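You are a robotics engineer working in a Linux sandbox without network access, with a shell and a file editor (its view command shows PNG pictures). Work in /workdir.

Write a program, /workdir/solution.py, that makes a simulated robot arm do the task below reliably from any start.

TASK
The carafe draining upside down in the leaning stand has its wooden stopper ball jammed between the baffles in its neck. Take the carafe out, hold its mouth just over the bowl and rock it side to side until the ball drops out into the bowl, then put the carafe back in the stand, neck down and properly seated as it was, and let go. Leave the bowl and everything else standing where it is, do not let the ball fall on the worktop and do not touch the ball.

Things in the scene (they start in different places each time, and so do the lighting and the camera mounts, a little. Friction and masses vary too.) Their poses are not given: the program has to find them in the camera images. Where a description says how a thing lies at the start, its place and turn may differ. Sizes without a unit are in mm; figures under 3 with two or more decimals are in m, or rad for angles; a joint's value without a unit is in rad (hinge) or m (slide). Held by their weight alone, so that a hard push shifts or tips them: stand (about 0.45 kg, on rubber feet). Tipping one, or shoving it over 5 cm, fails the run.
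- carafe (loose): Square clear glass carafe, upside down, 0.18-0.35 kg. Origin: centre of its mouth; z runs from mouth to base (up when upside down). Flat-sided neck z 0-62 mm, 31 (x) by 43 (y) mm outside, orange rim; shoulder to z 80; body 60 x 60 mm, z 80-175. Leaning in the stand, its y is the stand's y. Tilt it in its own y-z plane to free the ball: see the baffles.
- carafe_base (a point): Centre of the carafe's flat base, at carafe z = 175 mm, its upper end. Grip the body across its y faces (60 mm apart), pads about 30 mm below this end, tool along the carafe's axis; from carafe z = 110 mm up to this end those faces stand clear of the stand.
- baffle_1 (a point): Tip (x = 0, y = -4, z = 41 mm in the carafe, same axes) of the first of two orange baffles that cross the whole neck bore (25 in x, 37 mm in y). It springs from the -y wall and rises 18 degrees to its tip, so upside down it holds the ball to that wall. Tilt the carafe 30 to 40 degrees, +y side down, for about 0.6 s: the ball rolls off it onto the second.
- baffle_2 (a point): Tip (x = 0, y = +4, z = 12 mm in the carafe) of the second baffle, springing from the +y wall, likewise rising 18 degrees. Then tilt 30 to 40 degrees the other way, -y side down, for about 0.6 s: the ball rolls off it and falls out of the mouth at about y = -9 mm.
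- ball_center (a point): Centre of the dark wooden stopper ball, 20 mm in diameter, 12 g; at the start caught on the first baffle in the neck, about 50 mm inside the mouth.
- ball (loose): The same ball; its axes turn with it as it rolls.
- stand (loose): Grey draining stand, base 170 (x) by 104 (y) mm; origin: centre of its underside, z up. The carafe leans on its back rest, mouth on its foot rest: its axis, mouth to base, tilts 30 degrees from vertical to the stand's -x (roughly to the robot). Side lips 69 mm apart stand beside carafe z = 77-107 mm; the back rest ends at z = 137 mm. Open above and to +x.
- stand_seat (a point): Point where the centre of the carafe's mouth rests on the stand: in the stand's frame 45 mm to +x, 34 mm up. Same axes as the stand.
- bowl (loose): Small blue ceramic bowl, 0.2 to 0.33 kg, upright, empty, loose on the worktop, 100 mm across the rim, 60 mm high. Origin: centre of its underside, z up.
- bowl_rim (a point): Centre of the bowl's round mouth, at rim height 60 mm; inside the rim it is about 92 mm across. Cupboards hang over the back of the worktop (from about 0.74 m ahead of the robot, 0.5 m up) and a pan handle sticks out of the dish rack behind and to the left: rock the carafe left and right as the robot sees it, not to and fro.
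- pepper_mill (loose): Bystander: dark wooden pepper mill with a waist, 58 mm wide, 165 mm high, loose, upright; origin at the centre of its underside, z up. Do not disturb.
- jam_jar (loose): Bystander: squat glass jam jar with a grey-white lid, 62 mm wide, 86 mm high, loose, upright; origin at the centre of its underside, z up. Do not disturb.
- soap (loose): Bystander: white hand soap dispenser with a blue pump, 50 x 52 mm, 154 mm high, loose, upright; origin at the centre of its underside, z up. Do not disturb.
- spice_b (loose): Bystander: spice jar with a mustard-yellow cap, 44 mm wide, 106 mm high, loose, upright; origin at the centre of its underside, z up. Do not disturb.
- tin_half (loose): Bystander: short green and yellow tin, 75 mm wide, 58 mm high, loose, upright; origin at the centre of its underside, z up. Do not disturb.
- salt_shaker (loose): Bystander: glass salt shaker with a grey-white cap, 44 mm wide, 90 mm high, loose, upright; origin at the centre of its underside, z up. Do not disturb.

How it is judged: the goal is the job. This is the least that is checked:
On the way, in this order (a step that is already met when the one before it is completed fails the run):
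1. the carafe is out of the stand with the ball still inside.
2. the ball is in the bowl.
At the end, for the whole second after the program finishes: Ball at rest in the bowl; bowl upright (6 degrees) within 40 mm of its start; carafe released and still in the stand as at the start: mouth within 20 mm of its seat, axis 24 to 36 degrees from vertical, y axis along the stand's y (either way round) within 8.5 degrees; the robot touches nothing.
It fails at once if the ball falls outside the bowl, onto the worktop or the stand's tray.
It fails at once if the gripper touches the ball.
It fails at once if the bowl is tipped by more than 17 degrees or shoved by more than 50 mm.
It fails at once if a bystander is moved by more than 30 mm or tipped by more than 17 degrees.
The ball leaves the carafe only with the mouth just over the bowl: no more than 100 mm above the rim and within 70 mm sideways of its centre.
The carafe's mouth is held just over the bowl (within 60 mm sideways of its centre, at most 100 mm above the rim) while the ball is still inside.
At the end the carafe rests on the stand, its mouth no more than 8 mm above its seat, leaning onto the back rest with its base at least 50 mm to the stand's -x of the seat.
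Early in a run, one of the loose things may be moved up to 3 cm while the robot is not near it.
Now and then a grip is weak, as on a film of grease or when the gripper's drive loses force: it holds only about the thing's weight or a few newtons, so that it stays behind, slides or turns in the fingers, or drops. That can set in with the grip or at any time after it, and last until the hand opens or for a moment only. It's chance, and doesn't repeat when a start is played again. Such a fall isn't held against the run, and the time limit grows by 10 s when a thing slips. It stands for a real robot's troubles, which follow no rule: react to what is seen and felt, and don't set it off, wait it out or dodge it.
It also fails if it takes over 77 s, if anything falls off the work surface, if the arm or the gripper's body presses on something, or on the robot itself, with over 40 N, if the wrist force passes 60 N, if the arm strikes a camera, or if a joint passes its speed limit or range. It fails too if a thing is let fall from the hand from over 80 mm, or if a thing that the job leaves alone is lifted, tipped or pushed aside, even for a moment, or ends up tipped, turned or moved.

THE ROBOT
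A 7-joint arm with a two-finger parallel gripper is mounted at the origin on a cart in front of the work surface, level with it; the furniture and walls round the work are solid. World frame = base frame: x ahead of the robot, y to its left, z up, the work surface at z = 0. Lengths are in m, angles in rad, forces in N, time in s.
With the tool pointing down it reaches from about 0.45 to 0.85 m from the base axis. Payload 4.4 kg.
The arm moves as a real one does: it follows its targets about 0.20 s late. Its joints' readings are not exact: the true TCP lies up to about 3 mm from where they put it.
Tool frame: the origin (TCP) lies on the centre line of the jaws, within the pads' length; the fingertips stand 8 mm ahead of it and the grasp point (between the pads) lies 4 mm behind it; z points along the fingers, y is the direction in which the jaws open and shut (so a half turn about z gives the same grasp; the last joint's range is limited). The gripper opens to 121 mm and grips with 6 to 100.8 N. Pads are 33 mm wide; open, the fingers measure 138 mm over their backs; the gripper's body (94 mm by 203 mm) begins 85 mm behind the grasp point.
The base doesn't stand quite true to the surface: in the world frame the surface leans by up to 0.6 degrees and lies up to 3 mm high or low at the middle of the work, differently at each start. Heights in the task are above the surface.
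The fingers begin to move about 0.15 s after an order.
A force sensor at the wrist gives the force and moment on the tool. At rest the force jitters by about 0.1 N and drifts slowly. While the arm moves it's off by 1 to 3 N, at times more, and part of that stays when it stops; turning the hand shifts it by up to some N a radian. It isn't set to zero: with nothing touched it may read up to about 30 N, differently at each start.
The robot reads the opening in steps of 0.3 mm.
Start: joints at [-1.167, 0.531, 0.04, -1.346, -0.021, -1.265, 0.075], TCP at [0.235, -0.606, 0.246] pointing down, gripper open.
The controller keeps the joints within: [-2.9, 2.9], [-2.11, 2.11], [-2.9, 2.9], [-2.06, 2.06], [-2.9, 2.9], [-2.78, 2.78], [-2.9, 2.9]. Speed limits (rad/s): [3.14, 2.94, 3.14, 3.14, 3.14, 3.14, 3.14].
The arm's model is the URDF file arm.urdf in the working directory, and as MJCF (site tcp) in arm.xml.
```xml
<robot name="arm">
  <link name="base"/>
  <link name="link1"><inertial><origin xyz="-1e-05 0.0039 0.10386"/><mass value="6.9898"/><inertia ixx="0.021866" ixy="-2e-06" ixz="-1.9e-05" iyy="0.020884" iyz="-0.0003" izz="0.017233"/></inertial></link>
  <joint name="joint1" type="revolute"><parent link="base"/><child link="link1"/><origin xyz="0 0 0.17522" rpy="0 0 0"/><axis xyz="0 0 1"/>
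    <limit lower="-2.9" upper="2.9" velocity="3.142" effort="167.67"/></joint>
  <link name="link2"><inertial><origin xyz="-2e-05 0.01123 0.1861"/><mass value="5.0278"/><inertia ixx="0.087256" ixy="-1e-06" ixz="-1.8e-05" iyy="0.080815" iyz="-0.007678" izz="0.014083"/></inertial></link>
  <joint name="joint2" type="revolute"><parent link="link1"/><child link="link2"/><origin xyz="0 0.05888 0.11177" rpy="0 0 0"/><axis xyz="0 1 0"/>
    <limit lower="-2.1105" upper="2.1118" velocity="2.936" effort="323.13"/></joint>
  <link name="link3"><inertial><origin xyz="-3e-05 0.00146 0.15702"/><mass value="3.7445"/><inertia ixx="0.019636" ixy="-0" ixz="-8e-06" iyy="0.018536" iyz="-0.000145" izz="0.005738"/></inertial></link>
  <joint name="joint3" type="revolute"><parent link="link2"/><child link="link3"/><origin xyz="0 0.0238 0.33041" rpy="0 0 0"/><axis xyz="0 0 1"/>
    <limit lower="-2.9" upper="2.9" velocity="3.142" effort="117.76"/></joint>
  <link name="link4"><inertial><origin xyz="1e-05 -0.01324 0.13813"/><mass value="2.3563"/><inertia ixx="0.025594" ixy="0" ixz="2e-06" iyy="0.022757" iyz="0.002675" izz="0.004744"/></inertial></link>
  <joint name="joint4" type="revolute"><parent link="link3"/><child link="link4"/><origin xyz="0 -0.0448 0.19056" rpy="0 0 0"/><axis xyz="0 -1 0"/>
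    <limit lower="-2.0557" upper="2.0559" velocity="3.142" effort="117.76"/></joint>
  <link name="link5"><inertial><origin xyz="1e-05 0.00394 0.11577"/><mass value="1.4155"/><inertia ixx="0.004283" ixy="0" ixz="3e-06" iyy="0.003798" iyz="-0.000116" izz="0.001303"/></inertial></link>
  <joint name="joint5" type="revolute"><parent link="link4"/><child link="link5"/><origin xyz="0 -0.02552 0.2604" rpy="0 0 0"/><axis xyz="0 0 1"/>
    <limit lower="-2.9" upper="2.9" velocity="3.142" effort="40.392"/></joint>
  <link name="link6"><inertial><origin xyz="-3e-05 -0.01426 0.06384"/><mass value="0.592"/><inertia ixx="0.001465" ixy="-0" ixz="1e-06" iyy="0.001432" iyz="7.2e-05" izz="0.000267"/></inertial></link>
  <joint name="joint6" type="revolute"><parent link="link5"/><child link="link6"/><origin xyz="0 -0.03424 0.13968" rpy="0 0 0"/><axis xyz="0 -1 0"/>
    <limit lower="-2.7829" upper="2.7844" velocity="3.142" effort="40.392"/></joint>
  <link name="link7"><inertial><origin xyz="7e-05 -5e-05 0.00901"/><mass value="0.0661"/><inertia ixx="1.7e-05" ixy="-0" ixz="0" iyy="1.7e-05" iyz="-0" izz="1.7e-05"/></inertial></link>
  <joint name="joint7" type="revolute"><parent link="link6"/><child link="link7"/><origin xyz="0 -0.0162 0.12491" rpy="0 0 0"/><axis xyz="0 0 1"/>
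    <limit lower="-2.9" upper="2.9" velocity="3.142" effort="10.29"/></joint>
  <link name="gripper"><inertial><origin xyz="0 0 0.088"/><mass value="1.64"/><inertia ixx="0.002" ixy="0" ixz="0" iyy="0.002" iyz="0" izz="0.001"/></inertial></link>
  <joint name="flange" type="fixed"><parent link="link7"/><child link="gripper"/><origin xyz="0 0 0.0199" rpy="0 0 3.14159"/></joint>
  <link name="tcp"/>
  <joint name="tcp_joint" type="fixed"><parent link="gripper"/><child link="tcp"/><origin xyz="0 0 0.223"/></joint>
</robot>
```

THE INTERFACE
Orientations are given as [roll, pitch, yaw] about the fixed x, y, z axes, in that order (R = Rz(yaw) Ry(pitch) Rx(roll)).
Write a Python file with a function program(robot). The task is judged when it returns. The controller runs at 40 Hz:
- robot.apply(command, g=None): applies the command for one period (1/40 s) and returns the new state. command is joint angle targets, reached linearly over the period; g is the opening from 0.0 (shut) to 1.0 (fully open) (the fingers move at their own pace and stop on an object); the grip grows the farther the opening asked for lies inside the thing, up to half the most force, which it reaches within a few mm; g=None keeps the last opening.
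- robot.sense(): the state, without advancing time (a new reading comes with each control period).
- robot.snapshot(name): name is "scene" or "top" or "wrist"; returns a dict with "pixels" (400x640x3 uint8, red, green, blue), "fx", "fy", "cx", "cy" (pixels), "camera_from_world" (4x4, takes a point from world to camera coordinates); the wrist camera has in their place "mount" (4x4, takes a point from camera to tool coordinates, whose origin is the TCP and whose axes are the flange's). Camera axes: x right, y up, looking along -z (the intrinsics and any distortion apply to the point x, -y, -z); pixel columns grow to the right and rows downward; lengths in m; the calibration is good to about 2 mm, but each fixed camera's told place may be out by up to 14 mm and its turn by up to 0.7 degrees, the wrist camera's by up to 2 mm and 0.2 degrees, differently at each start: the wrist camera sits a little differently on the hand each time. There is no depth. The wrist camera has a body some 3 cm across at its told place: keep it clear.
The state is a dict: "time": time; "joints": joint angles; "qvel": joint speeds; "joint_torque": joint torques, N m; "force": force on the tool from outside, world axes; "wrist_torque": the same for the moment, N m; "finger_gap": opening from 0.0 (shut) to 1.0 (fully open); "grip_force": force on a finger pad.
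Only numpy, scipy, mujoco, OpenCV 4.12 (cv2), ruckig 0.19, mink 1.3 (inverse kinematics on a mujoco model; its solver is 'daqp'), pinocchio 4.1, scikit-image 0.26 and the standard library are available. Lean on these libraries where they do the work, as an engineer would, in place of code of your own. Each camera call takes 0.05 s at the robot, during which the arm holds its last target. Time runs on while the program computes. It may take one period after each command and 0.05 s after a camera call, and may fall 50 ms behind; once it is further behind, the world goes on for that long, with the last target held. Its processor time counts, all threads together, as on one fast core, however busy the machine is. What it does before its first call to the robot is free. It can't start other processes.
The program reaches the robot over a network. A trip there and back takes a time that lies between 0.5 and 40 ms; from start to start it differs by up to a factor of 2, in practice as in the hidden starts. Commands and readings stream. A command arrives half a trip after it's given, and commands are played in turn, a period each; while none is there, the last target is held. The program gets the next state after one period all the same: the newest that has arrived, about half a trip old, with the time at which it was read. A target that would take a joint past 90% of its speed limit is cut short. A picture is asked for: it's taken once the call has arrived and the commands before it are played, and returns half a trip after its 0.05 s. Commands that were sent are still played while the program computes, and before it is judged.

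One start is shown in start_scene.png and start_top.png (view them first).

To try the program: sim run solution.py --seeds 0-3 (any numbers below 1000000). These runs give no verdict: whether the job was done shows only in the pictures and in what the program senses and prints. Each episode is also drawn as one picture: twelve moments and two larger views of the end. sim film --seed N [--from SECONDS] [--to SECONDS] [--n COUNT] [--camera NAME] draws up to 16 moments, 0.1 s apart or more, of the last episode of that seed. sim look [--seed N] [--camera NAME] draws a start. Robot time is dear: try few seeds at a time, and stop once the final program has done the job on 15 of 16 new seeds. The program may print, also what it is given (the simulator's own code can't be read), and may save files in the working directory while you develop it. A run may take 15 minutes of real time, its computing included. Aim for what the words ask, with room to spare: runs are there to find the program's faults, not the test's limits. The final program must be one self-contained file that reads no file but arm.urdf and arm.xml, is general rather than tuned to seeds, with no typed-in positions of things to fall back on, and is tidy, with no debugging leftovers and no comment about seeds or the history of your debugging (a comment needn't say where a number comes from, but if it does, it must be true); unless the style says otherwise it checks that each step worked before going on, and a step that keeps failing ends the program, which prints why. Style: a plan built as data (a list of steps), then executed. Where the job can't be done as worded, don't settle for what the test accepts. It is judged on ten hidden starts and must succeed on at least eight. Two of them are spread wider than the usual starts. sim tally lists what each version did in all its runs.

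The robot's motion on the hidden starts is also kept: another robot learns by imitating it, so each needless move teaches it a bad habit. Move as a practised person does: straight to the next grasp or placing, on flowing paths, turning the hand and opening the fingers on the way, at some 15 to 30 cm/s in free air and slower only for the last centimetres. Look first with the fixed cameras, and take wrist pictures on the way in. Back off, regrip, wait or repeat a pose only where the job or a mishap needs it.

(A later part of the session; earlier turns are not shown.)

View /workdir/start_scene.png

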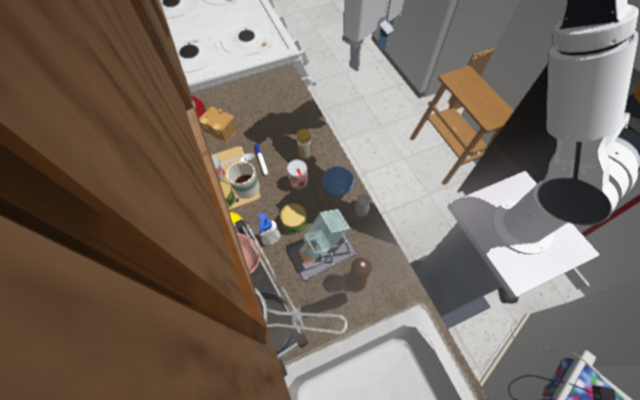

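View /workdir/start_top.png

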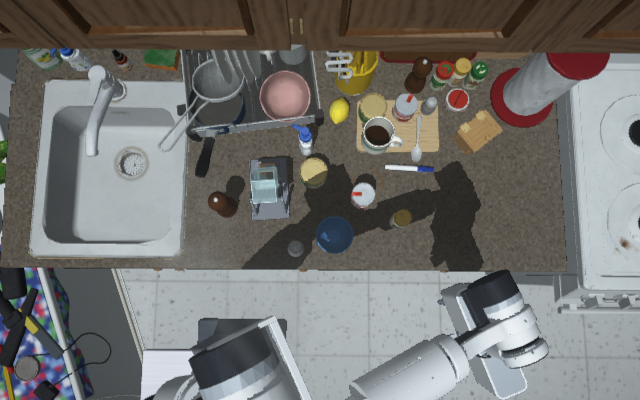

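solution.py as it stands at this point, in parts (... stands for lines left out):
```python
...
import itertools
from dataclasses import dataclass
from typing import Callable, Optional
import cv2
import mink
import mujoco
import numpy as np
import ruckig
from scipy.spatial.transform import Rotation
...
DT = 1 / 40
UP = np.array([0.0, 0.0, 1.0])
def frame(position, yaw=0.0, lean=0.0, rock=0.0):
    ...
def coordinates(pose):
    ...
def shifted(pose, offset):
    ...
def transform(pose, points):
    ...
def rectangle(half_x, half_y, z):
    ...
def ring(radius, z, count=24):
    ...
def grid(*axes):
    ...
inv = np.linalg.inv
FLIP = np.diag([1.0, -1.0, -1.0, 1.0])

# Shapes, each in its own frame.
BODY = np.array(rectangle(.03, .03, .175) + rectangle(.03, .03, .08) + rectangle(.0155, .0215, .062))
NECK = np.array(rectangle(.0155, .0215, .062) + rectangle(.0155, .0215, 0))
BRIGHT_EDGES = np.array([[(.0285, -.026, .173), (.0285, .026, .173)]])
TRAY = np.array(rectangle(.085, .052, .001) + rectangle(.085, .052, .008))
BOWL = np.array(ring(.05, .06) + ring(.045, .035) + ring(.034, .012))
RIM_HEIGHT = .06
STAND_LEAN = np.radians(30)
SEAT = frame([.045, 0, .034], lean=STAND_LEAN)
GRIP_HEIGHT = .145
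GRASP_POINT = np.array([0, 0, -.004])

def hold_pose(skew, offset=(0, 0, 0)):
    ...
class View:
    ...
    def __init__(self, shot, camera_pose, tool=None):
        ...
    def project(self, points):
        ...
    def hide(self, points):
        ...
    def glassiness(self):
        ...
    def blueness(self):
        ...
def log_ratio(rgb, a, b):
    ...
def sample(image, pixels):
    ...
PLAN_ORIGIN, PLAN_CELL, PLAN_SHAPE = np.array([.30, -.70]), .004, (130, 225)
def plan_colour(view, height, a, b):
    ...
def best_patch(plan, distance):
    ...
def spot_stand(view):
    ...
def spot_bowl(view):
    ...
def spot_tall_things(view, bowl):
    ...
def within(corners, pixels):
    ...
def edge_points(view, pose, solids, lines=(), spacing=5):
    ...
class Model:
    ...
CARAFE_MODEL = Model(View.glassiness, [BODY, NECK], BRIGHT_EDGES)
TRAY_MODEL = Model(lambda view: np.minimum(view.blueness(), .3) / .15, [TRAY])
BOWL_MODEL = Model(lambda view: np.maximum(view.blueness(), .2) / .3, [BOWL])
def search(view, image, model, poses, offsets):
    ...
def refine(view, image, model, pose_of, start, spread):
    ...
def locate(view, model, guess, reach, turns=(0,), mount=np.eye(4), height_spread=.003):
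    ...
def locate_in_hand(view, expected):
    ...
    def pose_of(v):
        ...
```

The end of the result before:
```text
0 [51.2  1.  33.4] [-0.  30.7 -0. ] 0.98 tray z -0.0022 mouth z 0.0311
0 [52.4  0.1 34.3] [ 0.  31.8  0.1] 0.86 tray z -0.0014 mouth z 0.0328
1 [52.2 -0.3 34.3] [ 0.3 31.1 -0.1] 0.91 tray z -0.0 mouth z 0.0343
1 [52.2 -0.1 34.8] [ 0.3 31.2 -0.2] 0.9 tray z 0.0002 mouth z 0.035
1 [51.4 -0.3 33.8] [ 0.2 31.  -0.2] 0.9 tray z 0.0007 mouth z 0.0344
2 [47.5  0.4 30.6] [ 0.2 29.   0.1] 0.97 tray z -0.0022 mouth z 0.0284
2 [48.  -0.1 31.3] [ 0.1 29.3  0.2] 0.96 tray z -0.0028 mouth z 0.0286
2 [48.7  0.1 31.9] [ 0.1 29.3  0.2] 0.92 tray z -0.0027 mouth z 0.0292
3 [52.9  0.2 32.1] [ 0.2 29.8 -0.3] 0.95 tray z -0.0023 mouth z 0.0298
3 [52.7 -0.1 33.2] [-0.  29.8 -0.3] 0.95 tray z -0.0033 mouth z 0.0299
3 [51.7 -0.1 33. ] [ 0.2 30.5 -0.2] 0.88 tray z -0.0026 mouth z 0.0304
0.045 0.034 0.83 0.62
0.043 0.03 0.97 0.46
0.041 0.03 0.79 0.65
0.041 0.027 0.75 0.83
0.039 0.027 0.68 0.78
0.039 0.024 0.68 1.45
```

```bash
cd /workdir; sed -i 's/ring(.045, .035) + ring(.034, .012)/ring(.043, .035) + ring(.03, .012)/' solution.py; cat >> solution.py <<'E'


# ---------------------------------------------------------------- the arm

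MODEL = mujoco.MjModel.from_xml_path("arm.xml")
FULL_GAP = .121
OPEN, SHUT = .09 / FULL_GAP, .04 / FULL_GAP
FAST, SLOW = .28, .05                     # m/s
TURN_RADIUS = .25                         # a turn counts as a path this long per radian
LAG = .2                                  # the arm follows its targets this late
CAMERA_TIME = .05
BODY_ROW = 252                            # the gripper's body fills the wrist picture from this row down


class StepFailed(Exception):
    """A step did not work; the message says why."""


class Arm:
    """Moves a frame fixed to the tool (the pivot) along overlapping legs, in x, y, z, yaw, lean and rock."""

    def __init__(self, robot):
        self.robot = robot
        self.state = robot.sense()
        self.opening = None
        self.watch = None
        self.data = mujoco.MjData(MODEL)
        self.configuration = mink.Configuration(MODEL, self.state["joints"])
        self.tool_task = mink.FrameTask("tcp", "site", position_cost=1.0, orientation_cost=.5, lm_damping=.01)
        self.elbow_task = mink.PostureTask(MODEL, cost=[0, 0, .03, 0, 0, 0, 0], gain=.01)
        self.elbow_task.set_target(np.zeros(7))
        self.limits = [mink.ConfigurationLimit(MODEL, min_distance_from_limits=.02)]
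        self.pivot = FLIP
        self.path = coordinates(self.tool() @ self.pivot)[None]    # the present target, then those to come

    def tool(self, joints=None):
        """Pose of the tool as measured."""
        self.data.qpos[:] = self.state["joints"] if joints is None else joints
        mujoco.mj_kinematics(MODEL, self.data)
        pose = np.eye(4)
        pose[:3, :3], pose[:3, 3] = self.data.site_xmat[0].reshape(3, 3), self.data.site_xpos[0]
        return pose

    def goal(self):
        return frame(self.path[-1, :3], *self.path[-1, 3:]) @ inv(self.pivot)

    def gap(self):
        return self.state["finger_gap"] * FULL_GAP

    def stop(self, pivot=None):
        """Drop the rest of the path and, if one is given, change the pivot."""
        tool = frame(self.path[0, :3], *self.path[0, 3:]) @ inv(self.pivot)
        self.pivot = self.pivot if pivot is None else pivot
        self.path = coordinates(tool @ self.pivot)[None]

    @staticmethod
    def length(change):
        return np.maximum(np.linalg.norm(change[..., :3], axis=-1),
                          TURN_RADIUS * np.linalg.norm(change[..., 3:], axis=-1))

    def remaining(self):
        return self.length(self.path[-1] - self.path[0])

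    def go(self, tool, speed=FAST, blend=0.0):
        """Add a leg that ends with the tool at a pose. It rounds the corner with the path so far within `blend`."""
        change = coordinates(tool @ self.pivot) - self.path[-1]
        length = self.length(change)
        if length < 1e-5:
            return
        request, profile = ruckig.InputParameter(1), ruckig.Trajectory(1)
        request.current_position, request.target_position = [0.0], [length]
        request.max_velocity, request.max_acceleration, request.max_jerk = [speed], [3 * speed + .1], [4.0]
        ruckig.Ruckig(1).calculate(request, profile)
        travel = np.array([profile.at_time(t)[0][0] for t in np.arange(0, profile.duration, DT)] + [length])
        overlap = np.sum(self.length(self.path - self.path[-1]) < blend) + np.sum(travel < blend)
        start = max(len(self.path) - 1 - min(overlap, len(travel) - 1), 0) if np.isfinite(blend) else 0
        count = max(len(self.path), start + len(travel))
        self.path = np.pad(self.path, ((0, count - len(self.path)), (0, 0)), "edge")
        self.path += np.outer(np.pad(travel / length, (start, count - start - len(travel)), "edge"), change)

    def steer(self, tool):
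        """Bend the path, starting now, so that it ends with the tool at another pose."""
        self.go(tool, FAST / 2, np.inf)

    def tick(self):
        if len(self.path) > 1:
            self.path = self.path[1:]
        self.tool_task.set_target(mink.SE3.from_matrix(frame(self.path[0, :3], *self.path[0, 3:]) @ inv(self.pivot)))
        for _ in range(2):
            velocity = mink.solve_ik(self.configuration, [self.tool_task, self.elbow_task], DT, "daqp",
                                     damping=1e-5, limits=self.limits)
            self.configuration.integrate_inplace(velocity, DT)
        self.state = self.robot.apply(self.configuration.q, self.opening)
        if self.watch:
            self.watch()

    def run(self, until=lambda: False):
        """Follow the path to its end, or until a condition holds."""
        while len(self.path) > 1 and not until():
            self.tick()

    def run_to(self, distance):
        self.run(lambda: self.remaining() < distance)

    def wait(self, seconds, until=lambda: False):
        for _ in range(round(seconds / DT)):
            if until():
                break
            self.tick()

    def fixed_view(self, name):
        shot = self.robot.snapshot(name)
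        return View(shot, inv(shot["camera_from_world"]))

    def wrist_view(self):
        """A wrist picture, placed by the joint readings on either side of it, with the gripper masked."""
        before = self.state
        shot = self.robot.snapshot("wrist")
        after = self.state = self.robot.sense()
        share = 1 - CAMERA_TIME / max(after["time"] - before["time"], CAMERA_TIME)
        tool = self.tool(before["joints"] + share * (after["joints"] - before["joints"]))
        view = View(shot, tool @ shot["mount"], tool)
        view.clear[BODY_ROW:] = 0
        view.clear[:3] = view.clear[:, :3] = view.clear[:, -3:] = 0
        for side in (-1, 1):
            finger = grid([-.017, .017], side * (self.gap() / 2 + np.array([0, .011])), [-.09, .008])
            view.hide(transform(tool, finger))
        return view


# ---------------------------------------------------------------- choosing poses

SHOULDER = np.array([0, 0, .287])
WRIST = np.array([0, 0, -.368])           # in the tool frame
NEAREST_WRIST = .525                      # from the shoulder; any nearer and the elbow is at its limit
FARTHEST_WRIST_X = .635                   # keeps the wrist's housing off the cupboards
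TALL, LOW = .165, .11                     # heights of the pepper mill and of the short bystanders
ROCK = np.radians(36)
# Fixed furniture, measured from pictures: the pan's and the strainer's handles, as rods in the dish rack.
HANDLES = np.vstack([np.linspace([.595, .003, .145], [.71, -.025, .125], 8),
                     np.linspace([.62, .06, .26], [.75, -.02, .27], 8)])
STAND_TOP = transform(SEAT, grid([-.036], [-.04, 0, .04], [.08, .11, .137]))


def choose_skew(stand):
    """Least angle between the tool and the carafe's axis at which the arm can reach the grip."""
    for skew in np.radians(np.arange(0, 46, 1)):
        tool = stand @ SEAT @ inv(hold_pose(skew))
        if np.linalg.norm(transform(tool, WRIST) - SHOULDER) > NEAREST_WRIST:
            return skew
    raise StepFailed("the stand is too close to the robot to reach the carafe")


def choose_pour(bowl, hold, stand, tall):
    """Yaw, lean and mouth height for rocking: as low and upright as the reach and the surroundings allow."""
    carafe = [p for z in (0, .031, .062) for p in rectangle(.0155, .0215, z)]
    carafe += list(grid([-.03, 0, .03], [-.03, .03], [.08, .1, .12, .145, .175]))
    gripper = np.vstack([grid([-.017, .017], [-.04, .04], [.008, -.04]),
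                         grid([-.047, 0, .047], [-.102, -.07, .07, .102], [-.089, -.15])])
    points = np.vstack([carafe, transform(inv(hold), gripper), transform(inv(hold), [WRIST])])

    # Height map round the bowl, each thing widened by a margin.
    cell, half, margin = .005, 64, .015
    floor = np.where(np.hypot(*np.mgrid[-half:half + 1, -half:half + 1]) * cell < .062, RIM_HEIGHT, LOW)
    things = np.zeros_like(floor)

    def cells(p):
        return tuple(np.moveaxis(np.clip(np.round((p[..., :2] - bowl[:2]) / cell).astype(int) + half, 0, 2 * half), -1, 0))

    for group in (np.c_[tall, np.full(len(tall), TALL)], transform(stand, STAND_TOP), HANDLES,
                  HANDLES + [0, .015, 0], HANDLES - [0, .015, 0]):
        np.maximum.at(things, cells(group), group[:, 2])
    floor = np.maximum(floor, cv2.dilate(things, cv2.getStructuringElement(cv2.MORPH_ELLIPSE, (7, 7)))) + margin

    options = grid(np.radians(np.arange(-30, 31, 10)), np.radians(np.arange(-10, 36, 5)))
    angles = np.array([(yaw, -lean, rock) for yaw, lean in options for rock in ROCK * np.array([-1, -.6, 0, .6, 1])])
    swept = (points @ Rotation.from_euler("ZYX", angles).as_matrix().transpose(0, 2, 1) + bowl * [1, 1, 0])
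    swept = swept.reshape(len(options), -1, len(points), 3)
    height = np.maximum((floor[cells(swept)] - swept[..., 2]).max((1, 2)), RIM_HEIGHT + .035)
    wrist = swept[:, :, -1] + height[:, None, None] * UP
    shortfall = (np.maximum(NEAREST_WRIST - np.linalg.norm(wrist - SHOULDER, axis=2).min(1), 0)
                 + np.maximum(wrist[..., 0].max(1) - FARTHEST_WRIST_X, 0)
                 + np.maximum(height - RIM_HEIGHT - .085, 0))
    yaw, lean = options.T
    cost = 30 * shortfall + height + .04 * abs(lean) + .02 * abs(yaw) + .01 * abs(yaw - coordinates(stand)[3])
    best = cost.argmin()
    print("pour", np.degrees(options[best]).round(), height[best].round(3), shortfall[best].round(3))  # DEV
    if shortfall[best] > .01:
        raise StepFailed("there is no room to rock the carafe over the bowl")
    return yaw[best], lean[best], height[best]


# ---------------------------------------------------------------- the job

STANDOFF = .085                           # the hand comes in and leaves along its axis over this distance
CARRY_HEIGHT = TALL + .03                 # of the mouth


class Job:
    """What is known of the scene, and the actions of the plan."""

    def __init__(self, robot):
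        self.arm = Arm(robot)

    def survey(self):
        view = self.arm.fixed_view("top")
        self.stand, self.bowl = spot_stand(view), spot_bowl(view)
        if self.stand is None or self.bowl is None:
            raise StepFailed("the stand and the bowl are not both to be seen from above")
        self.tall = spot_tall_things(view, self.bowl)
        self.hold = hold_pose(choose_skew(self.stand))
        print("skew", np.degrees(coordinates(FLIP @ self.hold)[4]))  # DEV

    def grip_pose(self, back=0.0):
        return self.stand @ SEAT @ inv(self.hold) @ frame([0, 0, -back])

    def approach(self):
        arm = self.arm
        arm.opening = OPEN
        arm.go(self.grip_pose(STANDOFF))
        arm.run_to(.06)
        view = arm.wrist_view()
        stand = locate(view, CARAFE_MODEL, self.stand, .056, np.radians([-6, 0, 6]), SEAT)
        self.stand = stand
        arm.steer(self.grip_pose(STANDOFF))
        arm.go(self.grip_pose(), .16, .012)
        arm.run_to(.055)
        view = arm.wrist_view()
        self.stand = locate(view, CARAFE_MODEL, self.stand, .008, mount=SEAT)
        arm.steer(self.grip_pose())
        arm.run()

    def grip(self):
        arm = self.arm
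        arm.wait(.1)
        arm.opening = SHUT
        arm.wait(.2)
        arm.fixed_view("top")
        arm.wait(1.0, lambda: arm.state["grip_force"] > 20)
        view = arm.wrist_view()
        self.hold = locate_in_hand(view, self.hold)
        self.seated = view.tool
        arm.stop(self.hold)

    def pour_pose(self, rock=0.0, height=None):
        yaw, lean, low = self.pour
        return frame([*self.bowl[:2], height or low], yaw, lean, rock) @ inv(self.hold)

    def rest(self):
        arm = self.arm
        rise = (CARRY_HEIGHT - (self.seated @ self.hold)[2, 3]) * UP
        arm.go(shifted(self.seated, .025 * UP), .08)
        arm.go(shifted(self.seated, rise), blend=.002)
        arm.run_to(rise[2] - .025)
        locate_in_hand(arm.wrist_view(), self.hold)
        self.pour = choose_pour(self.bowl, self.hold, self.stand, self.tall)
        arm.run_to(.06)
        arm.go(self.pour_pose(height=CARRY_HEIGHT), blend=.018)
        arm.run(lambda: np.linalg.norm((arm.tool() @ self.hold)[:2, 3] - self.bowl[:2]) < .16 and (arm.tool() @ self.hold)[2, 3] > .14)
        view = arm.wrist_view()
        h = locate_in_hand(view, self.hold)
        view.hide(transform(view.tool @ h, np.vstack([BODY, NECK])))
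        bowl = locate(view, BOWL_MODEL, frame(self.bowl), .056, height_spread=.001)
        self.bowl = bowl[:3, 3]
        arm.steer(self.pour_pose(height=CARRY_HEIGHT))
        arm.go(self.pour_pose(), .2, .018)
        arm.go(self.pour_pose(ROCK), blend=.012)
        arm.run()
        arm.wait(.2)
        locate_in_hand(arm.wrist_view(), self.hold)
        arm.wait(.2)
        arm.wrist_view()
        arm.go(self.pour_pose(-ROCK))
        arm.run()
        arm.wait(.2)
        locate_in_hand(arm.wrist_view(), self.hold)
        arm.wait(.2)
        arm.wrist_view()
        arm.go(self.pour_pose(height=CARRY_HEIGHT))
        arm.go(shifted(self.seated, rise), blend=.018)
        arm.run(lambda: np.linalg.norm((arm.tool() @ self.hold)[:2, 3] - (self.seated @ self.hold)[:2, 3]) < .14 and (arm.tool() @ self.hold)[2, 3] > .16)
        view = arm.wrist_view()
        h = locate_in_hand(view, self.hold)
        view.hide(transform(view.tool @ h, np.vstack([BODY, NECK])))
        locate(view, TRAY_MODEL, self.stand, .04, height_spread=.0005)
        arm.go(shifted(self.seated, .012 * UP), .22, .012)
        arm.go(shifted(self.seated, .0005 * UP), SLOW, .002)
        arm.run()
        arm.wait(.25)
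        arm.wrist_view()
        arm.opening = OPEN
        arm.wait(.3)
        arm.go(self.seated @ frame([0, 0, -STANDOFF]), .2)
        arm.run()
        arm.wait(.2)
        locate(arm.wrist_view(), CARAFE_MODEL, self.stand, .016, mount=SEAT)
        arm.fixed_view("top")
        arm.fixed_view("scene")


def program(robot):
    job = Job(robot)
    job.survey()
    job.approach()
    job.grip()
    job.rest()
E
cat > dev/harness.py <<'E'


_program = program
def program(robot):
    import pickle, traceback, time
    log = {'states': [], 'cmd': [], 'shots': []}
    class R:
        def sense(s): return robot.sense()
        def apply(s, c, g=None):
            st = robot.apply(c, g); log['states'].append(st); log['cmd'].append((np.array(c), g)); return st
        def snapshot(s, n):
            b = robot.sense(); sh = robot.snapshot(n)
            log['shots'].append(dict(sh, name=n, before=b, after=robot.sense(), i=len(log['states']))); return sh
    name = 'data/r_%d.pkl' % abs(robot.sense()['force'][0] * 1e4)
    np.set_printoptions(suppress=True, linewidth=150)
    print(name)
    try: _program(R())
    except Exception: print(traceback.format_exc())
    pickle.dump(log, open(name, 'wb'))
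E
cat > dev/kin.py <<'E'
# offline kinematic sweep with a fake robot
import sys;sys.path.insert(0,'.')
import solution;from solution import *
solution.print=lambda *a:None
np.set_printoptions(suppress=True,precision=2,linewidth=170)
class F:
    def __init__(s):s.q=[np.array([-1.167,0.531,0.04,-1.346,-0.021,-1.265,0.075])]
    def sense(s):return {'joints':s.q[-1]}
    def apply(s,c,g):s.q.append(c.copy());return s.sense()
rng=np.random.default_rng(int(sys.argv[1]))
for k in range(int(sys.argv[2])):
    st=frame([rng.uniform(.45,.64),rng.uniform(-.48,.02),0],rng.uniform(-.55,.55))
    while True:
        b=np.array([rng.uniform(.41,.69),rng.uniform(-.52,.03),0]);l=transform(inv(st),b)
        if np.hypot(max(abs(l[0])-.085,0),max(abs(l[1])-.052,0))>.07 and np.linalg.norm(HANDLES[:8,:2]-b[:2],axis=1).min()>.04:break
    r=F();j=Job(r);a=j.arm;j.stand=st;j.bowl=b;err=[0]
    a.watch=lambda:err.append(np.linalg.norm((a.tool()@a.pivot)[:3,3]-a.path[0,:3]))
    try:
        sk=choose_skew(st);j.hold=hold_pose(sk);j.pour=choose_pour(b,j.hold,st,np.zeros((0,2)))
    except StepFailed as e:print('FAIL',e,coordinates(st)[[0,1,3]],b,np.degrees(sk));continue
    a.go(j.grip_pose(STANDOFF));a.go(j.grip_pose(),.16,.012);a.run();a.stop(j.hold);g=j.grip_pose()
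    up=shifted(g,.16*UP);a.go(up);a.go(j.pour_pose(height=CARRY_HEIGHT),blend=.018);a.go(j.pour_pose(),.2,.018);a.go(j.pour_pose(ROCK),blend=.012);a.go(j.pour_pose(-ROCK));a.go(j.pour_pose(height=CARRY_HEIGHT));a.go(up,blend=.018);a.go(g,blend=.012);a.run()
    q=np.array(r.q);v=abs(np.diff(q,axis=0)).max(0)*40
    print(coordinates(st)[[0,1,3]],b[:2],'skew %2.0f'%np.degrees(sk),np.degrees(j.pour[:2]),'h %.3f'%j.pour[2],'j4 %.2f j6 %.2f j7 %.2f v %.2f err %.4f T %.1f'%(q[:,3].min(),q[:,5].max(),abs(q[:,6]).max(),v.max(),max(err),len(q)/40))
E
python3 dev/kin.py 0 70
```

```text
[ 0.57 -0.35 -0.5 ] [ 0.41 -0.07] skew  5 [0. 0.] h 0.095 j4 -1.97 j6 -0.36 j7 0.83 v 1.85 err 0.0000 T 10.1
[ 0.62 -0.18  0.25] [ 0.64 -0.52] skew  3 [0. 5.] h 0.095 j4 -1.97 j6 -0.47 j7 1.60 v 102.83 err 0.4844 T 10.5
[ 0.61 -0.46  0.25] [ 0.46 -0.05] skew  0 [0. 0.] h 0.095 j4 -1.92 j6 -0.90 j7 1.45 v 1.87 err 0.0000 T 10.7
[ 0.55 -0.33 -0.09] [ 0.42 -0.45] skew  5 [ 0. -5.] h 0.095 j4 -1.98 j6 -0.52 j7 0.91 v 1.99 err 0.0000 T 9.0
[ 0.58 -0.16  0.13] [0.52 0.03] skew 13 [0. 0.] h 0.095 j4 -1.93 j6 -0.60 j7 0.73 v 1.32 err 0.0000 T 9.4
[ 0.64 -0.14  0.17] [ 0.6  -0.31] skew  5 [0. 0.] h 0.095 j4 -1.92 j6 -0.48 j7 0.77 v 1.53 err 0.0000 T 9.5
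[ 0.48 -0.12  0.03] [ 0.5  -0.25] skew 31 [ 0. 10.] h 0.095 j4 -1.96 j6 -0.88 j7 0.87 v 1.53 err 0.0000 T 9.0
[ 0.62 -0.01 -0.16] [ 0.57 -0.34] skew 12 [0. 5.] h 0.095 j4 -1.97 j6 -0.51 j7 0.74 v 1.68 err 0.0000 T 10.9
[ 0.56 -0.31 -0.12] [ 0.58 -0.47] skew  6 [0. 0.] h 0.095 j4 -1.91 j6 -0.50 j7 1.68 v 96.85 err 0.4156 T 8.7
[ 0.61 -0.09 -0.29] [ 0.66 -0.49] skew 13 [ 0. 15.] h 0.095 j4 -2.04 j6 -0.54 j7 1.95 v 103.64 err 0.5270 T 11.1
[ 0.51 -0.4  -0.05] [ 0.67 -0.32] skew  0 [ 0. 10.] h 0.095 j4 -1.86 j6 -0.59 j7 1.34 v 2.19 err 0.0000 T 8.2
[ 0.47 -0.17  0.47] [0.53 0.01] skew 28 [ 0. 15.] h 0.095 j4 -1.95 j6 -0.85 j7 0.83 v 1.66 err 0.0000 T 8.8
[ 0.54 -0.27  0.13] [ 0.54 -0.1 ] skew  9 [0. 0.] h 0.095 j4 -1.90 j6 -0.62 j7 1.00 v 1.40 err 0.0000 T 8.8
[ 0.54 -0.22  0.31] [ 0.44 -0.12] skew 11 [0. 5.] h 0.095 j4 -1.95 j6 -0.68 j7 1.09 v 1.87 err 0.0000 T 8.9
[ 0.63  0.   -0.53] [ 0.68 -0.44] skew  6 [ 0. 15.] h 0.095 j4 -2.04 j6 -0.50 j7 1.90 v 102.93 err 0.6347 T 11.7
[ 0.63 -0.04  0.35] [ 0.54 -0.39] skew  7 [0. 0.] h 0.095 j4 -1.95 j6 -0.52 j7 0.80 v 35.20 err 0.0762 T 11.2
[ 0.6  -0.02 -0.26] [ 0.56 -0.28] skew 14 [0. 5.] h 0.095 j4 -1.97 j6 -0.56 j7 0.75 v 1.60 err 0.0000 T 10.4
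[ 0.63 -0.46  0.26] [ 0.62 -0.24] skew  0 [ 0. 10.] h 0.095 j4 -1.86 j6 -0.84 j7 1.43 v 2.29 err 0.0000 T 9.0
[ 0.63 -0.45  0.38] [ 0.43 -0.33] skew  0 [-10.   0.] h 0.095 j4 -2.03 j6 -0.93 j7 1.52 v 2.05 err 0.0000 T 9.4
[0.53 0.   0.07] [ 0.48 -0.39] skew 25 [0. 5.] h 0.095 j4 -1.95 j6 -0.78 j7 0.88 v 1.92 err 0.0000 T 11.3
[ 0.62 -0.37 -0.41] [ 0.49 -0.2 ] skew  0 [0. 0.] h 0.095 j4 -1.98 j6 -0.29 j7 0.82 v 1.92 err 0.0000 T 9.4
[ 0.56 -0.08  0.07] [ 0.49 -0.29] skew 20 [0. 0.] h 0.095 j4 -1.95 j6 -0.69 j7 0.77 v 1.45 err 0.0000 T 10.0
[ 0.61 -0.17  0.5 ] [ 0.45 -0.3 ] skew  0 [ 0. -5.] h 0.095 j4 -2.02 j6 -0.70 j7 1.54 v 1.88 err 0.0000 T 9.7
[ 0.62 -0.46  0.35] [ 0.53 -0.06] skew  0 [0. 0.] h 0.095 j4 -1.77 j6 -0.93 j7 1.52 v 1.66 err 0.0000 T 10.4
[ 0.45 -0.3  -0.46] [ 0.59 -0.37] skew 24 [ 0. 20.] h 0.095 j4 -1.94 j6 -0.76 j7 0.91 v 1.95 err 0.0000 T 8.3
[ 0.58 -0.01 -0.41] [ 0.65 -0.49] skew 16 [ 0. 20.] h 0.095 j4 -2.03 j6 -0.63 j7 1.84 v 78.34 err 0.5100 T 11.8
FAIL there is no room to rock the carafe over the bowl [ 0.52 -0.27 -0.01] [ 0.68 -0.09  0.  ] 14.999999999999998
[ 0.51 -0.35  0.4 ] [ 0.66 -0.24] skew  0 [ 0. 10.] h 0.098 j4 -1.78 j6 -0.86 j7 1.73 v 2.41 err 0.0000 T 8.6
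[ 0.52  0.02 -0.2 ] [ 0.64 -0.15] skew 27 [10. 35.] h 0.146 j4 -1.96 j6 -0.82 j7 1.11 v 2.49 err 0.0000 T 9.6
[ 0.63 -0.02  0.27] [ 0.65 -0.38] skew  9 [ 0. 15.] h 0.095 j4 -1.95 j6 -0.51 j7 1.02 v 46.36 err 0.1045 T 11.2
[ 0.48 -0.14  0.24] [ 0.46 -0.3 ] skew 29 [0. 0.] h 0.095 j4 -1.96 j6 -0.85 j7 0.83 v 1.39 err 0.0000 T 9.2
[ 0.62 -0.2   0.09] [ 0.46 -0.23] skew  4 [0. 0.] h 0.095 j4 -1.99 j6 -0.48 j7 0.84 v 1.90 err 0.0000 T 9.4
[ 0.55 -0.44  0.53] [ 0.46 -0.15] skew  0 [0. 0.] h 0.095 j4 -2.01 j6 -0.96 j7 1.76 v 1.95 err 0.0000 T 9.8
[ 0.49 -0.19  0.11] [ 0.68 -0.48] skew 25 [ 0. 30.] h 0.100 j4 -2.02 j6 -0.79 j7 2.15 v 116.07 err 0.6030 T 10.1
[ 0.54 -0.11 -0.36] [ 0.52 -0.49] skew 21 [0. 5.] h 0.095 j4 -1.96 j6 -0.70 j7 2.39 v 82.22 err 0.4275 T 10.8
[ 0.59 -0.44 -0.12] [ 0.65 -0.26] skew  0 [ 0. 10.] h 0.098 j4 -1.77 j6 -0.57 j7 1.11 v 2.17 err 0.0000 T 8.6
[ 0.62 -0.1   0.46] [ 0.45 -0.48] skew  4 [0. 0.] h 0.095 j4 -1.98 j6 -0.60 j7 1.20 v 42.16 err 0.0749 T 11.4
[ 0.46 -0.05  0.15] [ 0.55 -0.43] skew 35 [ 0. 20.] h 0.095 j4 -1.96 j6 -0.95 j7 1.92 v 84.14 err 0.2681 T 11.0
[ 0.58 -0.32  0.23] [ 0.63 -0.47] skew  0 [0. 0.] h 0.095 j4 -1.80 j6 -0.69 j7 1.71 v 108.05 err 0.5568 T 8.6
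[ 0.56 -0.38  0.34] [0.55 0.02] skew  0 [0. 0.] h 0.095 j4 -1.69 j6 -0.85 j7 1.60 v 1.56 err 0.0000 T 10.3
[0.48 0.   0.33] [ 0.58 -0.16] skew 32 [ 0. 30.] h 0.100 j4 -1.96 j6 -0.90 j7 0.99 v 2.07 err 0.0000 T 9.7
[ 0.62 -0.45  0.37] [ 0.52 -0.34] skew  0 [0. 0.] h 0.095 j4 -1.94 j6 -0.92 j7 1.52 v 2.04 err 0.0000 T 8.8
[ 0.64 -0.09 -0.02] [ 0.43 -0.13] skew  8 [0. 0.] h 0.095 j4 -1.95 j6 -0.44 j7 0.81 v 1.73 err 0.0000 T 10.1
[ 0.6  -0.08 -0.2 ] [ 0.63 -0.4 ] skew 14 [ 0. 15.] h 0.095 j4 -1.96 j6 -0.55 j7 1.41 v 88.59 err 0.3981 T 10.5
[ 0.52 -0.27  0.05] [ 0.41 -0.11] skew 14 [0. 0.] h 0.095 j4 -1.92 j6 -0.65 j7 0.78 v 1.61 err 0.0000 T 9.1
[ 0.61 -0.41  0.22] [ 0.55 -0.11] skew  0 [0. 0.] h 0.095 j4 -1.75 j6 -0.80 j7 1.42 v 1.61 err 0.0000 T 9.7
[ 0.62 -0.24  0.4 ] [ 0.44 -0.3 ] skew  0 [-10.   0.] h 0.095 j4 -2.01 j6 -0.72 j7 1.48 v 2.00 err 0.0000 T 9.5
[ 0.46 -0.24 -0.08] [ 0.44 -0.01] skew 26 [0. 0.] h 0.095 j4 -1.94 j6 -0.81 j7 0.70 v 1.28 err 0.0000 T 9.3
[ 0.58 -0.07  0.44] [ 0.57 -0.5 ] skew 14 [0. 5.] h 0.095 j4 -1.93 j6 -0.66 j7 2.50 v 109.98 err 0.7364 T 11.4
[ 0.59 -0.2   0.36] [ 0.56 -0.07] skew  4 [10.  5.] h 0.095 j4 -1.89 j6 -0.64 j7 1.30 v 1.88 err 0.0000 T 8.8
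[ 0.64 -0.3  -0.36] [ 0.52 -0.11] skew  0 [0. 0.] h 0.095 j4 -1.95 j6 -0.26 j7 0.75 v 1.71 err 0.0000 T 9.7
[ 0.53 -0.19 -0.41] [ 0.61 -0.37] skew 20 [ 0. 15.] h 0.095 j4 -1.96 j6 -0.68 j7 1.10 v 50.32 err 0.1310 T 9.1
[ 0.49 -0.05  0.07] [ 0.5  -0.42] skew 32 [ 0. 10.] h 0.095 j4 -1.99 j6 -0.90 j7 1.04 v 91.35 err 0.4025 T 10.9
[ 0.58 -0.3  -0.19] [ 0.55 -0.51] skew  6 [0. 0.] h 0.095 j4 -1.95 j6 -0.46 j7 2.39 v 88.63 err 0.7490 T 9.1
[ 0.48 -0.04  0.32] [ 0.57 -0.4 ] skew 32 [ 0. 20.] h 0.095 j4 -1.96 j6 -0.90 j7 1.94 v 45.32 err 0.0859 T 10.9
[ 0.56 -0.47  0.23] [ 0.61 -0.16] skew  0 [10.  5.] h 0.095 j4 -1.89 j6 -0.90 j7 1.54 v 2.11 err 0.0000 T 9.6
[ 0.57 -0.44 -0.28] [ 0.57 -0.3 ] skew  0 [0. 0.] h 0.095 j4 -1.81 j6 -0.46 j7 0.91 v 1.80 err 0.0000 T 8.3
[ 0.64 -0.02 -0.38] [ 0.58 -0.14] skew  7 [ 0. 15.] h 0.095 j4 -2.02 j6 -0.45 j7 0.95 v 2.33 err 0.0000 T 9.7
[ 0.48 -0.32  0.24] [ 0.66 -0.33] skew  8 [ 0. 15.] h 0.095 j4 -1.90 j6 -0.73 j7 1.38 v 2.16 err 0.0000 T 8.5
[ 0.5  -0.07  0.09] [ 0.54 -0.38] skew 30 [ 0. 15.] h 0.095 j4 -1.95 j6 -0.87 j7 0.92 v 16.70 err 0.0094 T 10.4
[ 0.46 -0.47  0.09] [0.46 0.02] skew  0 [0. 0.] h 0.095 j4 -1.87 j6 -0.80 j7 1.58 v 1.84 err 0.0000 T 10.8
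[ 0.47 -0.25 -0.12] [ 0.48 -0.11] skew 24 [0. 0.] h 0.095 j4 -1.94 j6 -0.78 j7 0.66 v 1.28 err 0.0000 T 8.7
[ 0.57 -0.12 -0.46] [ 0.51 -0.23] skew 17 [0. 0.] h 0.095 j4 -1.96 j6 -0.63 j7 0.73 v 1.42 err 0.0000 T 9.4
FAIL there is no room to rock the carafe over the bowl [ 0.53 -0.46 -0.34] [ 0.65 -0.07  0.  ] 0.0
[ 0.52 -0.25  0.36] [ 0.6  -0.06] skew  9 [10. 15.] h 0.141 j4 -1.90 j6 -0.71 j7 1.29 v 2.02 err 0.0000 T 8.6
[ 0.59 -0.13  0.45] [ 0.64 -0.42] skew  6 [ 0. 10.] h 0.095 j4 -1.93 j6 -0.63 j7 1.36 v 96.40 err 0.4955 T 10.2
[ 0.59 -0.44 -0.08] [ 0.41 -0.34] skew  0 [  0. -10.] h 0.095 j4 -2.03 j6 -0.60 j7 1.14 v 1.77 err 0.0000 T 9.1
[ 0.64 -0.35  0.36] [ 0.46 -0.2 ] skew  0 [ 0. -5.] h 0.095 j4 -1.97 j6 -0.83 j7 1.48 v 1.72 err 0.0000 T 9.4
[ 0.63 -0.12  0.53] [ 0.51 -0.23] skew  0 [0. 0.] h 0.095 j4 -1.95 j6 -0.67 j7 1.47 v 1.91 err 0.0000 T 9.6
[ 0.49 -0.09 -0.36] [ 0.62 -0.23] skew 30 [ 0. 25.] h 0.098 j4 -1.95 j6 -0.87 j7 0.92 v 1.83 err 0.0000 T 9.2
```

```bash
cd /workdir; python3 - <<'E'
s=open('solution.py').read()
s=s.replace('''NEAREST_WRIST = .525                      # from the shoulder; any nearer and the elbow is at its limit
''','''NEAREST_WRIST, FARTHEST_WRIST = .53, .87  # from the shoulder, with the elbow short of its limit and of straight
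''')
s=s.replace("- SHOULDER) > NEAREST_WRIST:","- SHOULDER) > NEAREST_WRIST - .012:")
s=s.replace("ROCK = np.radians(36)","ROCK = np.radians(35)")
s=s.replace("np.arange(-30, 31, 10)), np.radians(np.arange(-10, 36, 5))","np.arange(-40, 31, 5)), np.radians(np.arange(-15, 46, 5))")
s=s.replace('''    shortfall = (np.maximum(NEAREST_WRIST - np.linalg.norm(wrist - SHOULDER, axis=2).min(1), 0)
''','''    reach = np.linalg.norm(wrist - SHOULDER, axis=2)
    shortfall = (np.maximum(NEAREST_WRIST - reach.min(1), 0) + np.maximum(reach.max(1) - FARTHEST_WRIST, 0)
''')
open('solution.py','w').write(s)
E
python3 dev/kin.py 0 250 > dev/k.txt; awk '/FAIL/{print;next} {for(i=1;i<=NF;i++){if($i=="v")v=$(i+1);if($i=="err")e=$(i+1);if($i=="j4")j=$(i+1);if($i=="h")h=$(i+1)} if(v>2.3||e>0.0005||j<-2.02||h>.125)print}' dev/k.txt
```

```text
[ 0.62 -0.18  0.25] [ 0.64 -0.52] skew  1 [-20.  25.] h 0.095 j4 -1.92 j6 -0.53 j7 1.20 v 3.43 err 0.0000 T 10.4
[ 0.61 -0.09 -0.29] [ 0.66 -0.49] skew 12 [-20.  30.] h 0.099 j4 -1.98 j6 -0.51 j7 0.90 v 2.64 err 0.0000 T 11.0
[ 0.63  0.   -0.53] [ 0.68 -0.44] skew  5 [-15.  25.] h 0.097 j4 -2.04 j6 -0.49 j7 1.33 v 2.85 err 0.0001 T 11.6
[ 0.58 -0.01 -0.41] [ 0.65 -0.49] skew 14 [-20.  30.] h 0.099 j4 -2.01 j6 -0.58 j7 0.88 v 2.47 err 0.0000 T 11.8
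[ 0.52 -0.27 -0.01] [ 0.68 -0.09] skew 13 [15. 30.] h 0.123 j4 -1.98 j6 -0.61 j7 1.10 v 3.25 err 0.0000 T 8.9
[ 0.51 -0.35  0.4 ] [ 0.66 -0.24] skew  0 [0. 5.] h 0.097 j4 -1.78 j6 -0.86 j7 1.73 v 2.48 err 0.0000 T 8.6
[ 0.52  0.02 -0.2 ] [ 0.64 -0.15] skew 26 [10. 35.] h 0.103 j4 -1.97 j6 -0.79 j7 1.14 v 2.80 err 0.0000 T 9.7
[ 0.63 -0.02  0.27] [ 0.65 -0.38] skew  8 [-10.  20.] h 0.095 j4 -1.97 j6 -0.49 j7 0.84 v 2.33 err 0.0000 T 11.2
[ 0.49 -0.19  0.11] [ 0.68 -0.48] skew 24 [-15.  45.] h 0.112 j4 -1.96 j6 -0.61 j7 1.09 v 3.31 err 0.0000 T 10.0
[ 0.6  -0.08 -0.2 ] [ 0.63 -0.4 ] skew 13 [-10.  25.] h 0.097 j4 -1.98 j6 -0.53 j7 0.93 v 2.52 err 0.0000 T 10.4
[ 0.53 -0.19 -0.41] [ 0.61 -0.37] skew 19 [-5. 25.] h 0.095 j4 -1.98 j6 -0.65 j7 0.96 v 2.33 err 0.0000 T 9.1
[ 0.58 -0.3  -0.19] [ 0.55 -0.51] skew  5 [-15.  20.] h 0.095 j4 -1.93 j6 -0.43 j7 0.92 v 2.95 err 0.0000 T 9.1
[ 0.56 -0.47  0.23] [ 0.61 -0.16] skew  0 [10. 10.] h 0.095 j4 -1.99 j6 -0.78 j7 1.54 v 2.57 err 0.0000 T 9.5
[ 0.64 -0.02 -0.38] [ 0.58 -0.14] skew  6 [5. 5.] h 0.095 j4 -2.04 j6 -0.42 j7 1.01 v 1.98 err 0.0000 T 9.7
FAIL there is no room to rock the carafe over the bowl [ 0.53 -0.46 -0.34] [ 0.65 -0.07  0.  ] 0.0
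[ 0.52 -0.25  0.36] [ 0.6  -0.06] skew  7 [ 5. 10.] h 0.142 j4 -1.91 j6 -0.70 j7 1.37 v 1.84 err 0.0000 T 8.6
[ 0.59 -0.13  0.45] [ 0.64 -0.42] skew  5 [-10.  20.] h 0.095 j4 -1.91 j6 -0.64 j7 1.27 v 2.66 err 0.0000 T 10.2
[ 0.5  -0.4   0.23] [ 0.65 -0.15] skew  0 [-10.  15.] h 0.133 j4 -1.75 j6 -0.81 j7 1.63 v 2.15 err 0.0000 T 9.2
[ 0.55 -0.17  0.12] [ 0.69 -0.28] skew 15 [ 0. 25.] h 0.097 j4 -1.94 j6 -0.63 j7 0.92 v 2.39 err 0.0000 T 8.9
[0.48 0.01 0.44] [ 0.68 -0.19] skew 31 [10. 40.] h 0.107 j4 -1.97 j6 -0.80 j7 1.16 v 2.70 err 0.0000 T 10.2
[ 0.55 -0.06  0.17] [ 0.55 -0.42] skew 20 [-5. 25.] h 0.095 j4 -1.97 j6 -0.69 j7 1.04 v 2.53 err 0.0000 T 10.8
[ 0.56 -0.17  0.43] [ 0.46 -0.44] skew  9 [-5. 10.] h 0.095 j4 -2.01 j6 -0.68 j7 1.20 v 2.40 err 0.0000 T 10.1
[ 0.56 -0.11  0.33] [ 0.57 -0.45] skew 15 [-10.  25.] h 0.097 j4 -1.94 j6 -0.66 j7 0.98 v 2.65 err 0.0000 T 10.6
[ 0.54 -0.1  -0.02] [ 0.61 -0.35] skew 21 [ 0. 25.] h 0.097 j4 -1.97 j6 -0.70 j7 1.00 v 2.35 err 0.0000 T 9.8
[ 0.62 -0.35 -0.54] [ 0.61 -0.15] skew  0 [10. 10.] h 0.095 j4 -1.98 j6 -0.23 j7 0.91 v 2.52 err 0.0000 T 9.2
[ 0.52 -0.23 -0.03] [ 0.64 -0.42] skew 16 [-10.  30.] h 0.099 j4 -1.96 j6 -0.64 j7 0.98 v 2.75 err 0.0000 T 9.1
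FAIL there is no room to rock the carafe over the bowl [ 0.54 -0.41 -0.45] [ 0.62 -0.05  0.  ] 2.0
[ 0.53  0.01 -0.08] [ 0.64 -0.51] skew 24 [-20.  40.] h 0.107 j4 -1.97 j6 -0.76 j7 0.99 v 2.63 err 0.0000 T 12.2
[ 0.54 -0.11  0.07] [ 0.68 -0.29] skew 20 [ 0. 30.] h 0.099 j4 -1.97 j6 -0.69 j7 0.98 v 2.48 err 0.0000 T 9.5
[ 0.64 -0.07 -0.41] [ 0.65 -0.38] skew  6 [-10.  15.] h 0.095 j4 -2.03 j6 -0.40 j7 0.91 v 2.03 err 0.0000 T 10.4
[ 0.5  -0.09  0.28] [ 0.65 -0.44] skew 27 [-10.  40.] h 0.107 j4 -1.97 j6 -0.77 j7 1.06 v 2.71 err 0.0000 T 10.7
FAIL there is no room to rock the carafe over the bowl [ 0.59 -0.25 -0.19] [ 0.62 -0.06  0.  ] 7.0
[ 0.51 -0.4   0.54] [ 0.67 -0.36] skew  0 [-5. 15.] h 0.095 j4 -1.77 j6 -0.74 j7 1.82 v 2.57 err 0.0000 T 8.9
[ 0.52 -0.11  0.1 ] [ 0.41 -0.46] skew 24 [-5. 20.] h 0.095 j4 -2.03 j6 -0.77 j7 1.14 v 2.38 err 0.0000 T 10.7
[ 0.48 -0.3  -0.54] [ 0.67 -0.39] skew 18 [-10.  30.] h 0.099 j4 -1.98 j6 -0.63 j7 0.92 v 2.42 err 0.0000 T 8.6
[ 0.62 -0.28  0.35] [ 0.66 -0.4 ] skew  0 [-10.  15.] h 0.095 j4 -1.77 j6 -0.73 j7 1.46 v 2.40 err 0.0000 T 8.7
[ 0.54 -0.46  0.34] [ 0.66 -0.11] skew  0 [10. 15.] h 0.105 j4 -1.91 j6 -0.74 j7 1.65 v 2.67 err 0.0000 T 9.9
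[ 0.6  -0.01  0.06] [ 0.67 -0.33] skew 14 [-5. 25.] h 0.095 j4 -1.97 j6 -0.55 j7 0.91 v 2.43 err 0.0000 T 10.8
[ 0.58 -0.21 -0.07] [ 0.59 -0.51] skew 10 [-20.  25.] h 0.095 j4 -1.94 j6 -0.51 j7 0.88 v 2.58 err 0.0000 T 10.0
[ 0.48 -0.33  0.2 ] [ 0.61 -0.15] skew  5 [10. 15.] h 0.095 j4 -2.00 j6 -0.71 j7 1.44 v 2.66 err 0.0000 T 8.8
[ 0.61 -0.33 -0.26] [ 0.42 -0.37] skew  0 [-10.   0.] h 0.095 j4 -2.03 j6 -0.34 j7 0.86 v 2.09 err 0.0000 T 9.2
[ 0.46 -0.46  0.06] [ 0.67 -0.44] skew  0 [-15.  20.] h 0.095 j4 -1.76 j6 -0.68 j7 1.56 v 2.78 err 0.0000 T 8.4
[ 0.47 -0.1  -0.53] [ 0.67 -0.08] skew 32 [10. 40.] h 0.142 j4 -1.96 j6 -0.90 j7 1.07 v 2.37 err 0.0000 T 9.2
[ 0.53 -0.05 -0.05] [ 0.64 -0.45] skew 24 [-15.  35.] h 0.103 j4 -1.98 j6 -0.75 j7 0.97 v 2.39 err 0.0000 T 11.1
[ 0.51 -0.07 -0.05] [ 0.68 -0.35] skew 26 [-5. 35.] h 0.103 j4 -1.97 j6 -0.79 j7 1.00 v 2.38 err 0.0000 T 10.3
[ 0.48 -0.21  0.12] [ 0.65 -0.36] skew 23 [-5. 30.] h 0.099 j4 -1.96 j6 -0.76 j7 0.97 v 2.32 err 0.0000 T 9.0
[ 0.46 -0.35 -0.14] [ 0.65 -0.52] skew 15 [-20.  35.] h 0.103 j4 -1.94 j6 -0.65 j7 0.96 v 2.98 err 0.0000 T 8.7
[ 0.62 -0.31  0.13] [ 0.67 -0.49] skew  0 [-15.  25.] h 0.097 j4 -1.80 j6 -0.52 j7 1.26 v 3.70 err 0.0000 T 8.8
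[ 0.51 -0.31  0.51] [ 0.46 -0.47] skew  0 [-10.   5.] h 0.095 j4 -1.98 j6 -0.79 j7 1.79 v 2.41 err 0.0000 T 9.1
[ 0.63 -0.32  0.38] [ 0.68 -0.12] skew  0 [10. 20.] h 0.121 j4 -1.97 j6 -0.64 j7 1.50 v 3.23 err 0.0000 T 8.8
[ 0.5  -0.23  0.31] [ 0.61 -0.06] skew 15 [ 5. 15.] h 0.141 j4 -1.93 j6 -0.72 j7 1.06 v 1.70 err 0.0000 T 8.5
[ 0.56 -0.13  0.44] [ 0.69 -0.48] skew 11 [-15.  35.] h 0.103 j4 -1.93 j6 -0.55 j7 1.08 v 3.60 err 0.0000 T 10.6
[ 0.58 -0.03  0.43] [ 0.65 -0.37] skew 13 [-5. 25.] h 0.095 j4 -1.94 j6 -0.62 j7 0.93 v 2.60 err 0.0000 T 10.9
[ 0.47 -0.46  0.17] [ 0.68 -0.48] skew  0 [-15.  25.] h 0.097 j4 -1.75 j6 -0.53 j7 1.64 v 3.60 err 0.0000 T 8.6
[ 0.59 -0.37  0.4 ] [ 0.41 -0.41] skew  0 [-10.   0.] h 0.095 j4 -2.03 j6 -0.88 j7 1.59 v 2.15 err 0.0000 T 9.2
[ 0.49 -0.29  0.18] [ 0.67 -0.07] skew 13 [15. 30.] h 0.145 j4 -1.97 j6 -0.70 j7 1.09 v 3.08 err 0.0000 T 8.9
[ 0.53 -0.45 -0.2 ] [ 0.67 -0.19] skew  0 [ 5. 10.] h 0.143 j4 -1.80 j6 -0.53 j7 1.13 v 1.97 err 0.0000 T 8.9
[ 0.45 -0.45 -0.52] [ 0.57 -0.09] skew  7 [ 5. 15.] h 0.095 j4 -1.94 j6 -0.46 j7 0.94 v 2.39 err 0.0000 T 9.8
[ 0.46 -0.32 -0.13] [ 0.66 -0.16] skew 17 [ 5. 30.] h 0.143 j4 -1.95 j6 -0.67 j7 1.02 v 2.59 err 0.0000 T 8.7
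```

```bash
cd /workdir; python3 - <<'E'
s=open('solution.py').read()
s=s.replace('''        if len(self.path) > 1:
            self.path = self.path[1:]
        self.tool_task.set_target(mink.SE3.from_matrix(frame(self.path[0, :3], *self.path[0, 3:]) @ inv(self.pivot)))
''','''        """Send the next target. The path is played slower where a joint would have to hurry."""
        whole, self.phase = divmod(self.phase + self.pace, 1)
        self.path = self.path[min(int(whole), len(self.path) - 1):]
        target = self.path[0] + self.phase * (self.path[:2][-1] - self.path[0])
        self.tool_task.set_target(mink.SE3.from_matrix(frame(target[:3], *target[3:]) @ inv(self.pivot)))
        before = self.configuration.q
''')
s=s.replace('''        self.state = self.robot.apply(''','''        joint_speed = abs(self.configuration.q - before).max() / DT
        self.pace = np.clip(self.pace * JOINT_SPEED / max(joint_speed, .1), .2, min(self.pace + .05, 1))
        self.state = self.robot.apply(''')
s=s.replace("        self.pivot = FLIP\n","        self.pivot = FLIP\n        self.phase, self.pace = 0.0, 1.0\n")
s=s.replace("TURN_RADIUS = .25 ","JOINT_SPEED = 1.8                         # rad/s\nTURN_RADIUS = .27 ")
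open('solution.py','w').write(s)
E
python3 dev/kin.py 0 60 | awk '{for(i=1;i<=NF;i++){if($i=="v")v=$(i+1)} if(v>m)m=v} END{print m}'
cat > dev/run.sh <<'E'
cd /workdir; cat solution.py dev/harness.py > dev/logged.py; sim run dev/logged.py --seeds $1
E
bash dev/run.sh 0-1
```

```text
2.04
seed 0: ran (15.48 s)
  peaks (forces smoothed over 0.04 s; joint_speed as a share of its limit): {'wrist_N': 5.32, 'joint_speed': 0.55}
  printed:
    data/r_38053.pkl
    skew 22.999999999999993
    locate 12 [ 0.5107 -0.1415 -0.0012 -0.3729] 0.75 64
    locate 12 [ 0.5101 -0.1437 -0.0005 -0.3816] 0.86 79
    in hand [-0.0003 -0.0007 -0.0033  0.3905] 0.83
    in hand [-0.0002 -0.0007 -0.0033  0.3905] 0.87
    pour [-5. 25.] 0.095 0.0
    in hand [-0.0005 -0.0006 -0.0039  0.3771] 0.88
    locate 72 [ 0.6153 -0.3412 -0.0003 -0.0036] 1.0 50
    in hand [-0.0003 -0.0005 -0.0027  0.3898] 0.84
    in hand [-0.0002 -0.0007 -0.0047  0.3741] 0.79
    in hand [-0.0001 -0.0007 -0.0033  0.39  ] 0.88
    locate 8 [ 0.5063 -0.1396 -0.0005 -0.39  ] 0.8 41
    locate 12 [ 0.5101 -0.1439 -0.0004 -0.3817] 0.84 81
seed 1: ran (16.57 s)
  peaks (forces smoothed over 0.04 s; joint_speed as a share of its limit): {'wrist_N': 5.81, 'joint_speed': 0.54}
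  printed:
    data/r_10598.pkl
    skew -0.0
    locate 12 [ 0.5266 -0.4352 -0.0035  0.3568] 0.99 72
    locate 12 [ 0.5256 -0.4356 -0.0047  0.3575] 0.9 78
    in hand [-0.0005 -0.0018  0.0027  0.    ] 1.0
    in hand [-0.0006 -0.0016  0.0028 -0.0018] 0.98
    pour [0. 0.] 0.095 0.0
    in hand [-0.0002 -0.002   0.0011 -0.0013] 0.94
    locate 72 [ 0.4463 -0.0585 -0.0003 -0.0023] 0.79 48
    in hand [-0.002  -0.0003  0.0103  0.0135] 0.95
    in hand [-0.0001 -0.002   0.001   0.0009] 0.9
    in hand [-0.0004 -0.0019  0.0023 -0.0011] 0.94
    locate 8 [ 0.5192 -0.4401 -0.0047  0.3608] 1.0 20
    locate 12 [ 0.5255 -0.4352 -0.0047  0.3568] 0.97 79
seed 0 drawn, picture: /workdir/pics/film_8_0.png
seed 1 drawn, picture: /workdir/pics/film_8_1.png
2 run
```

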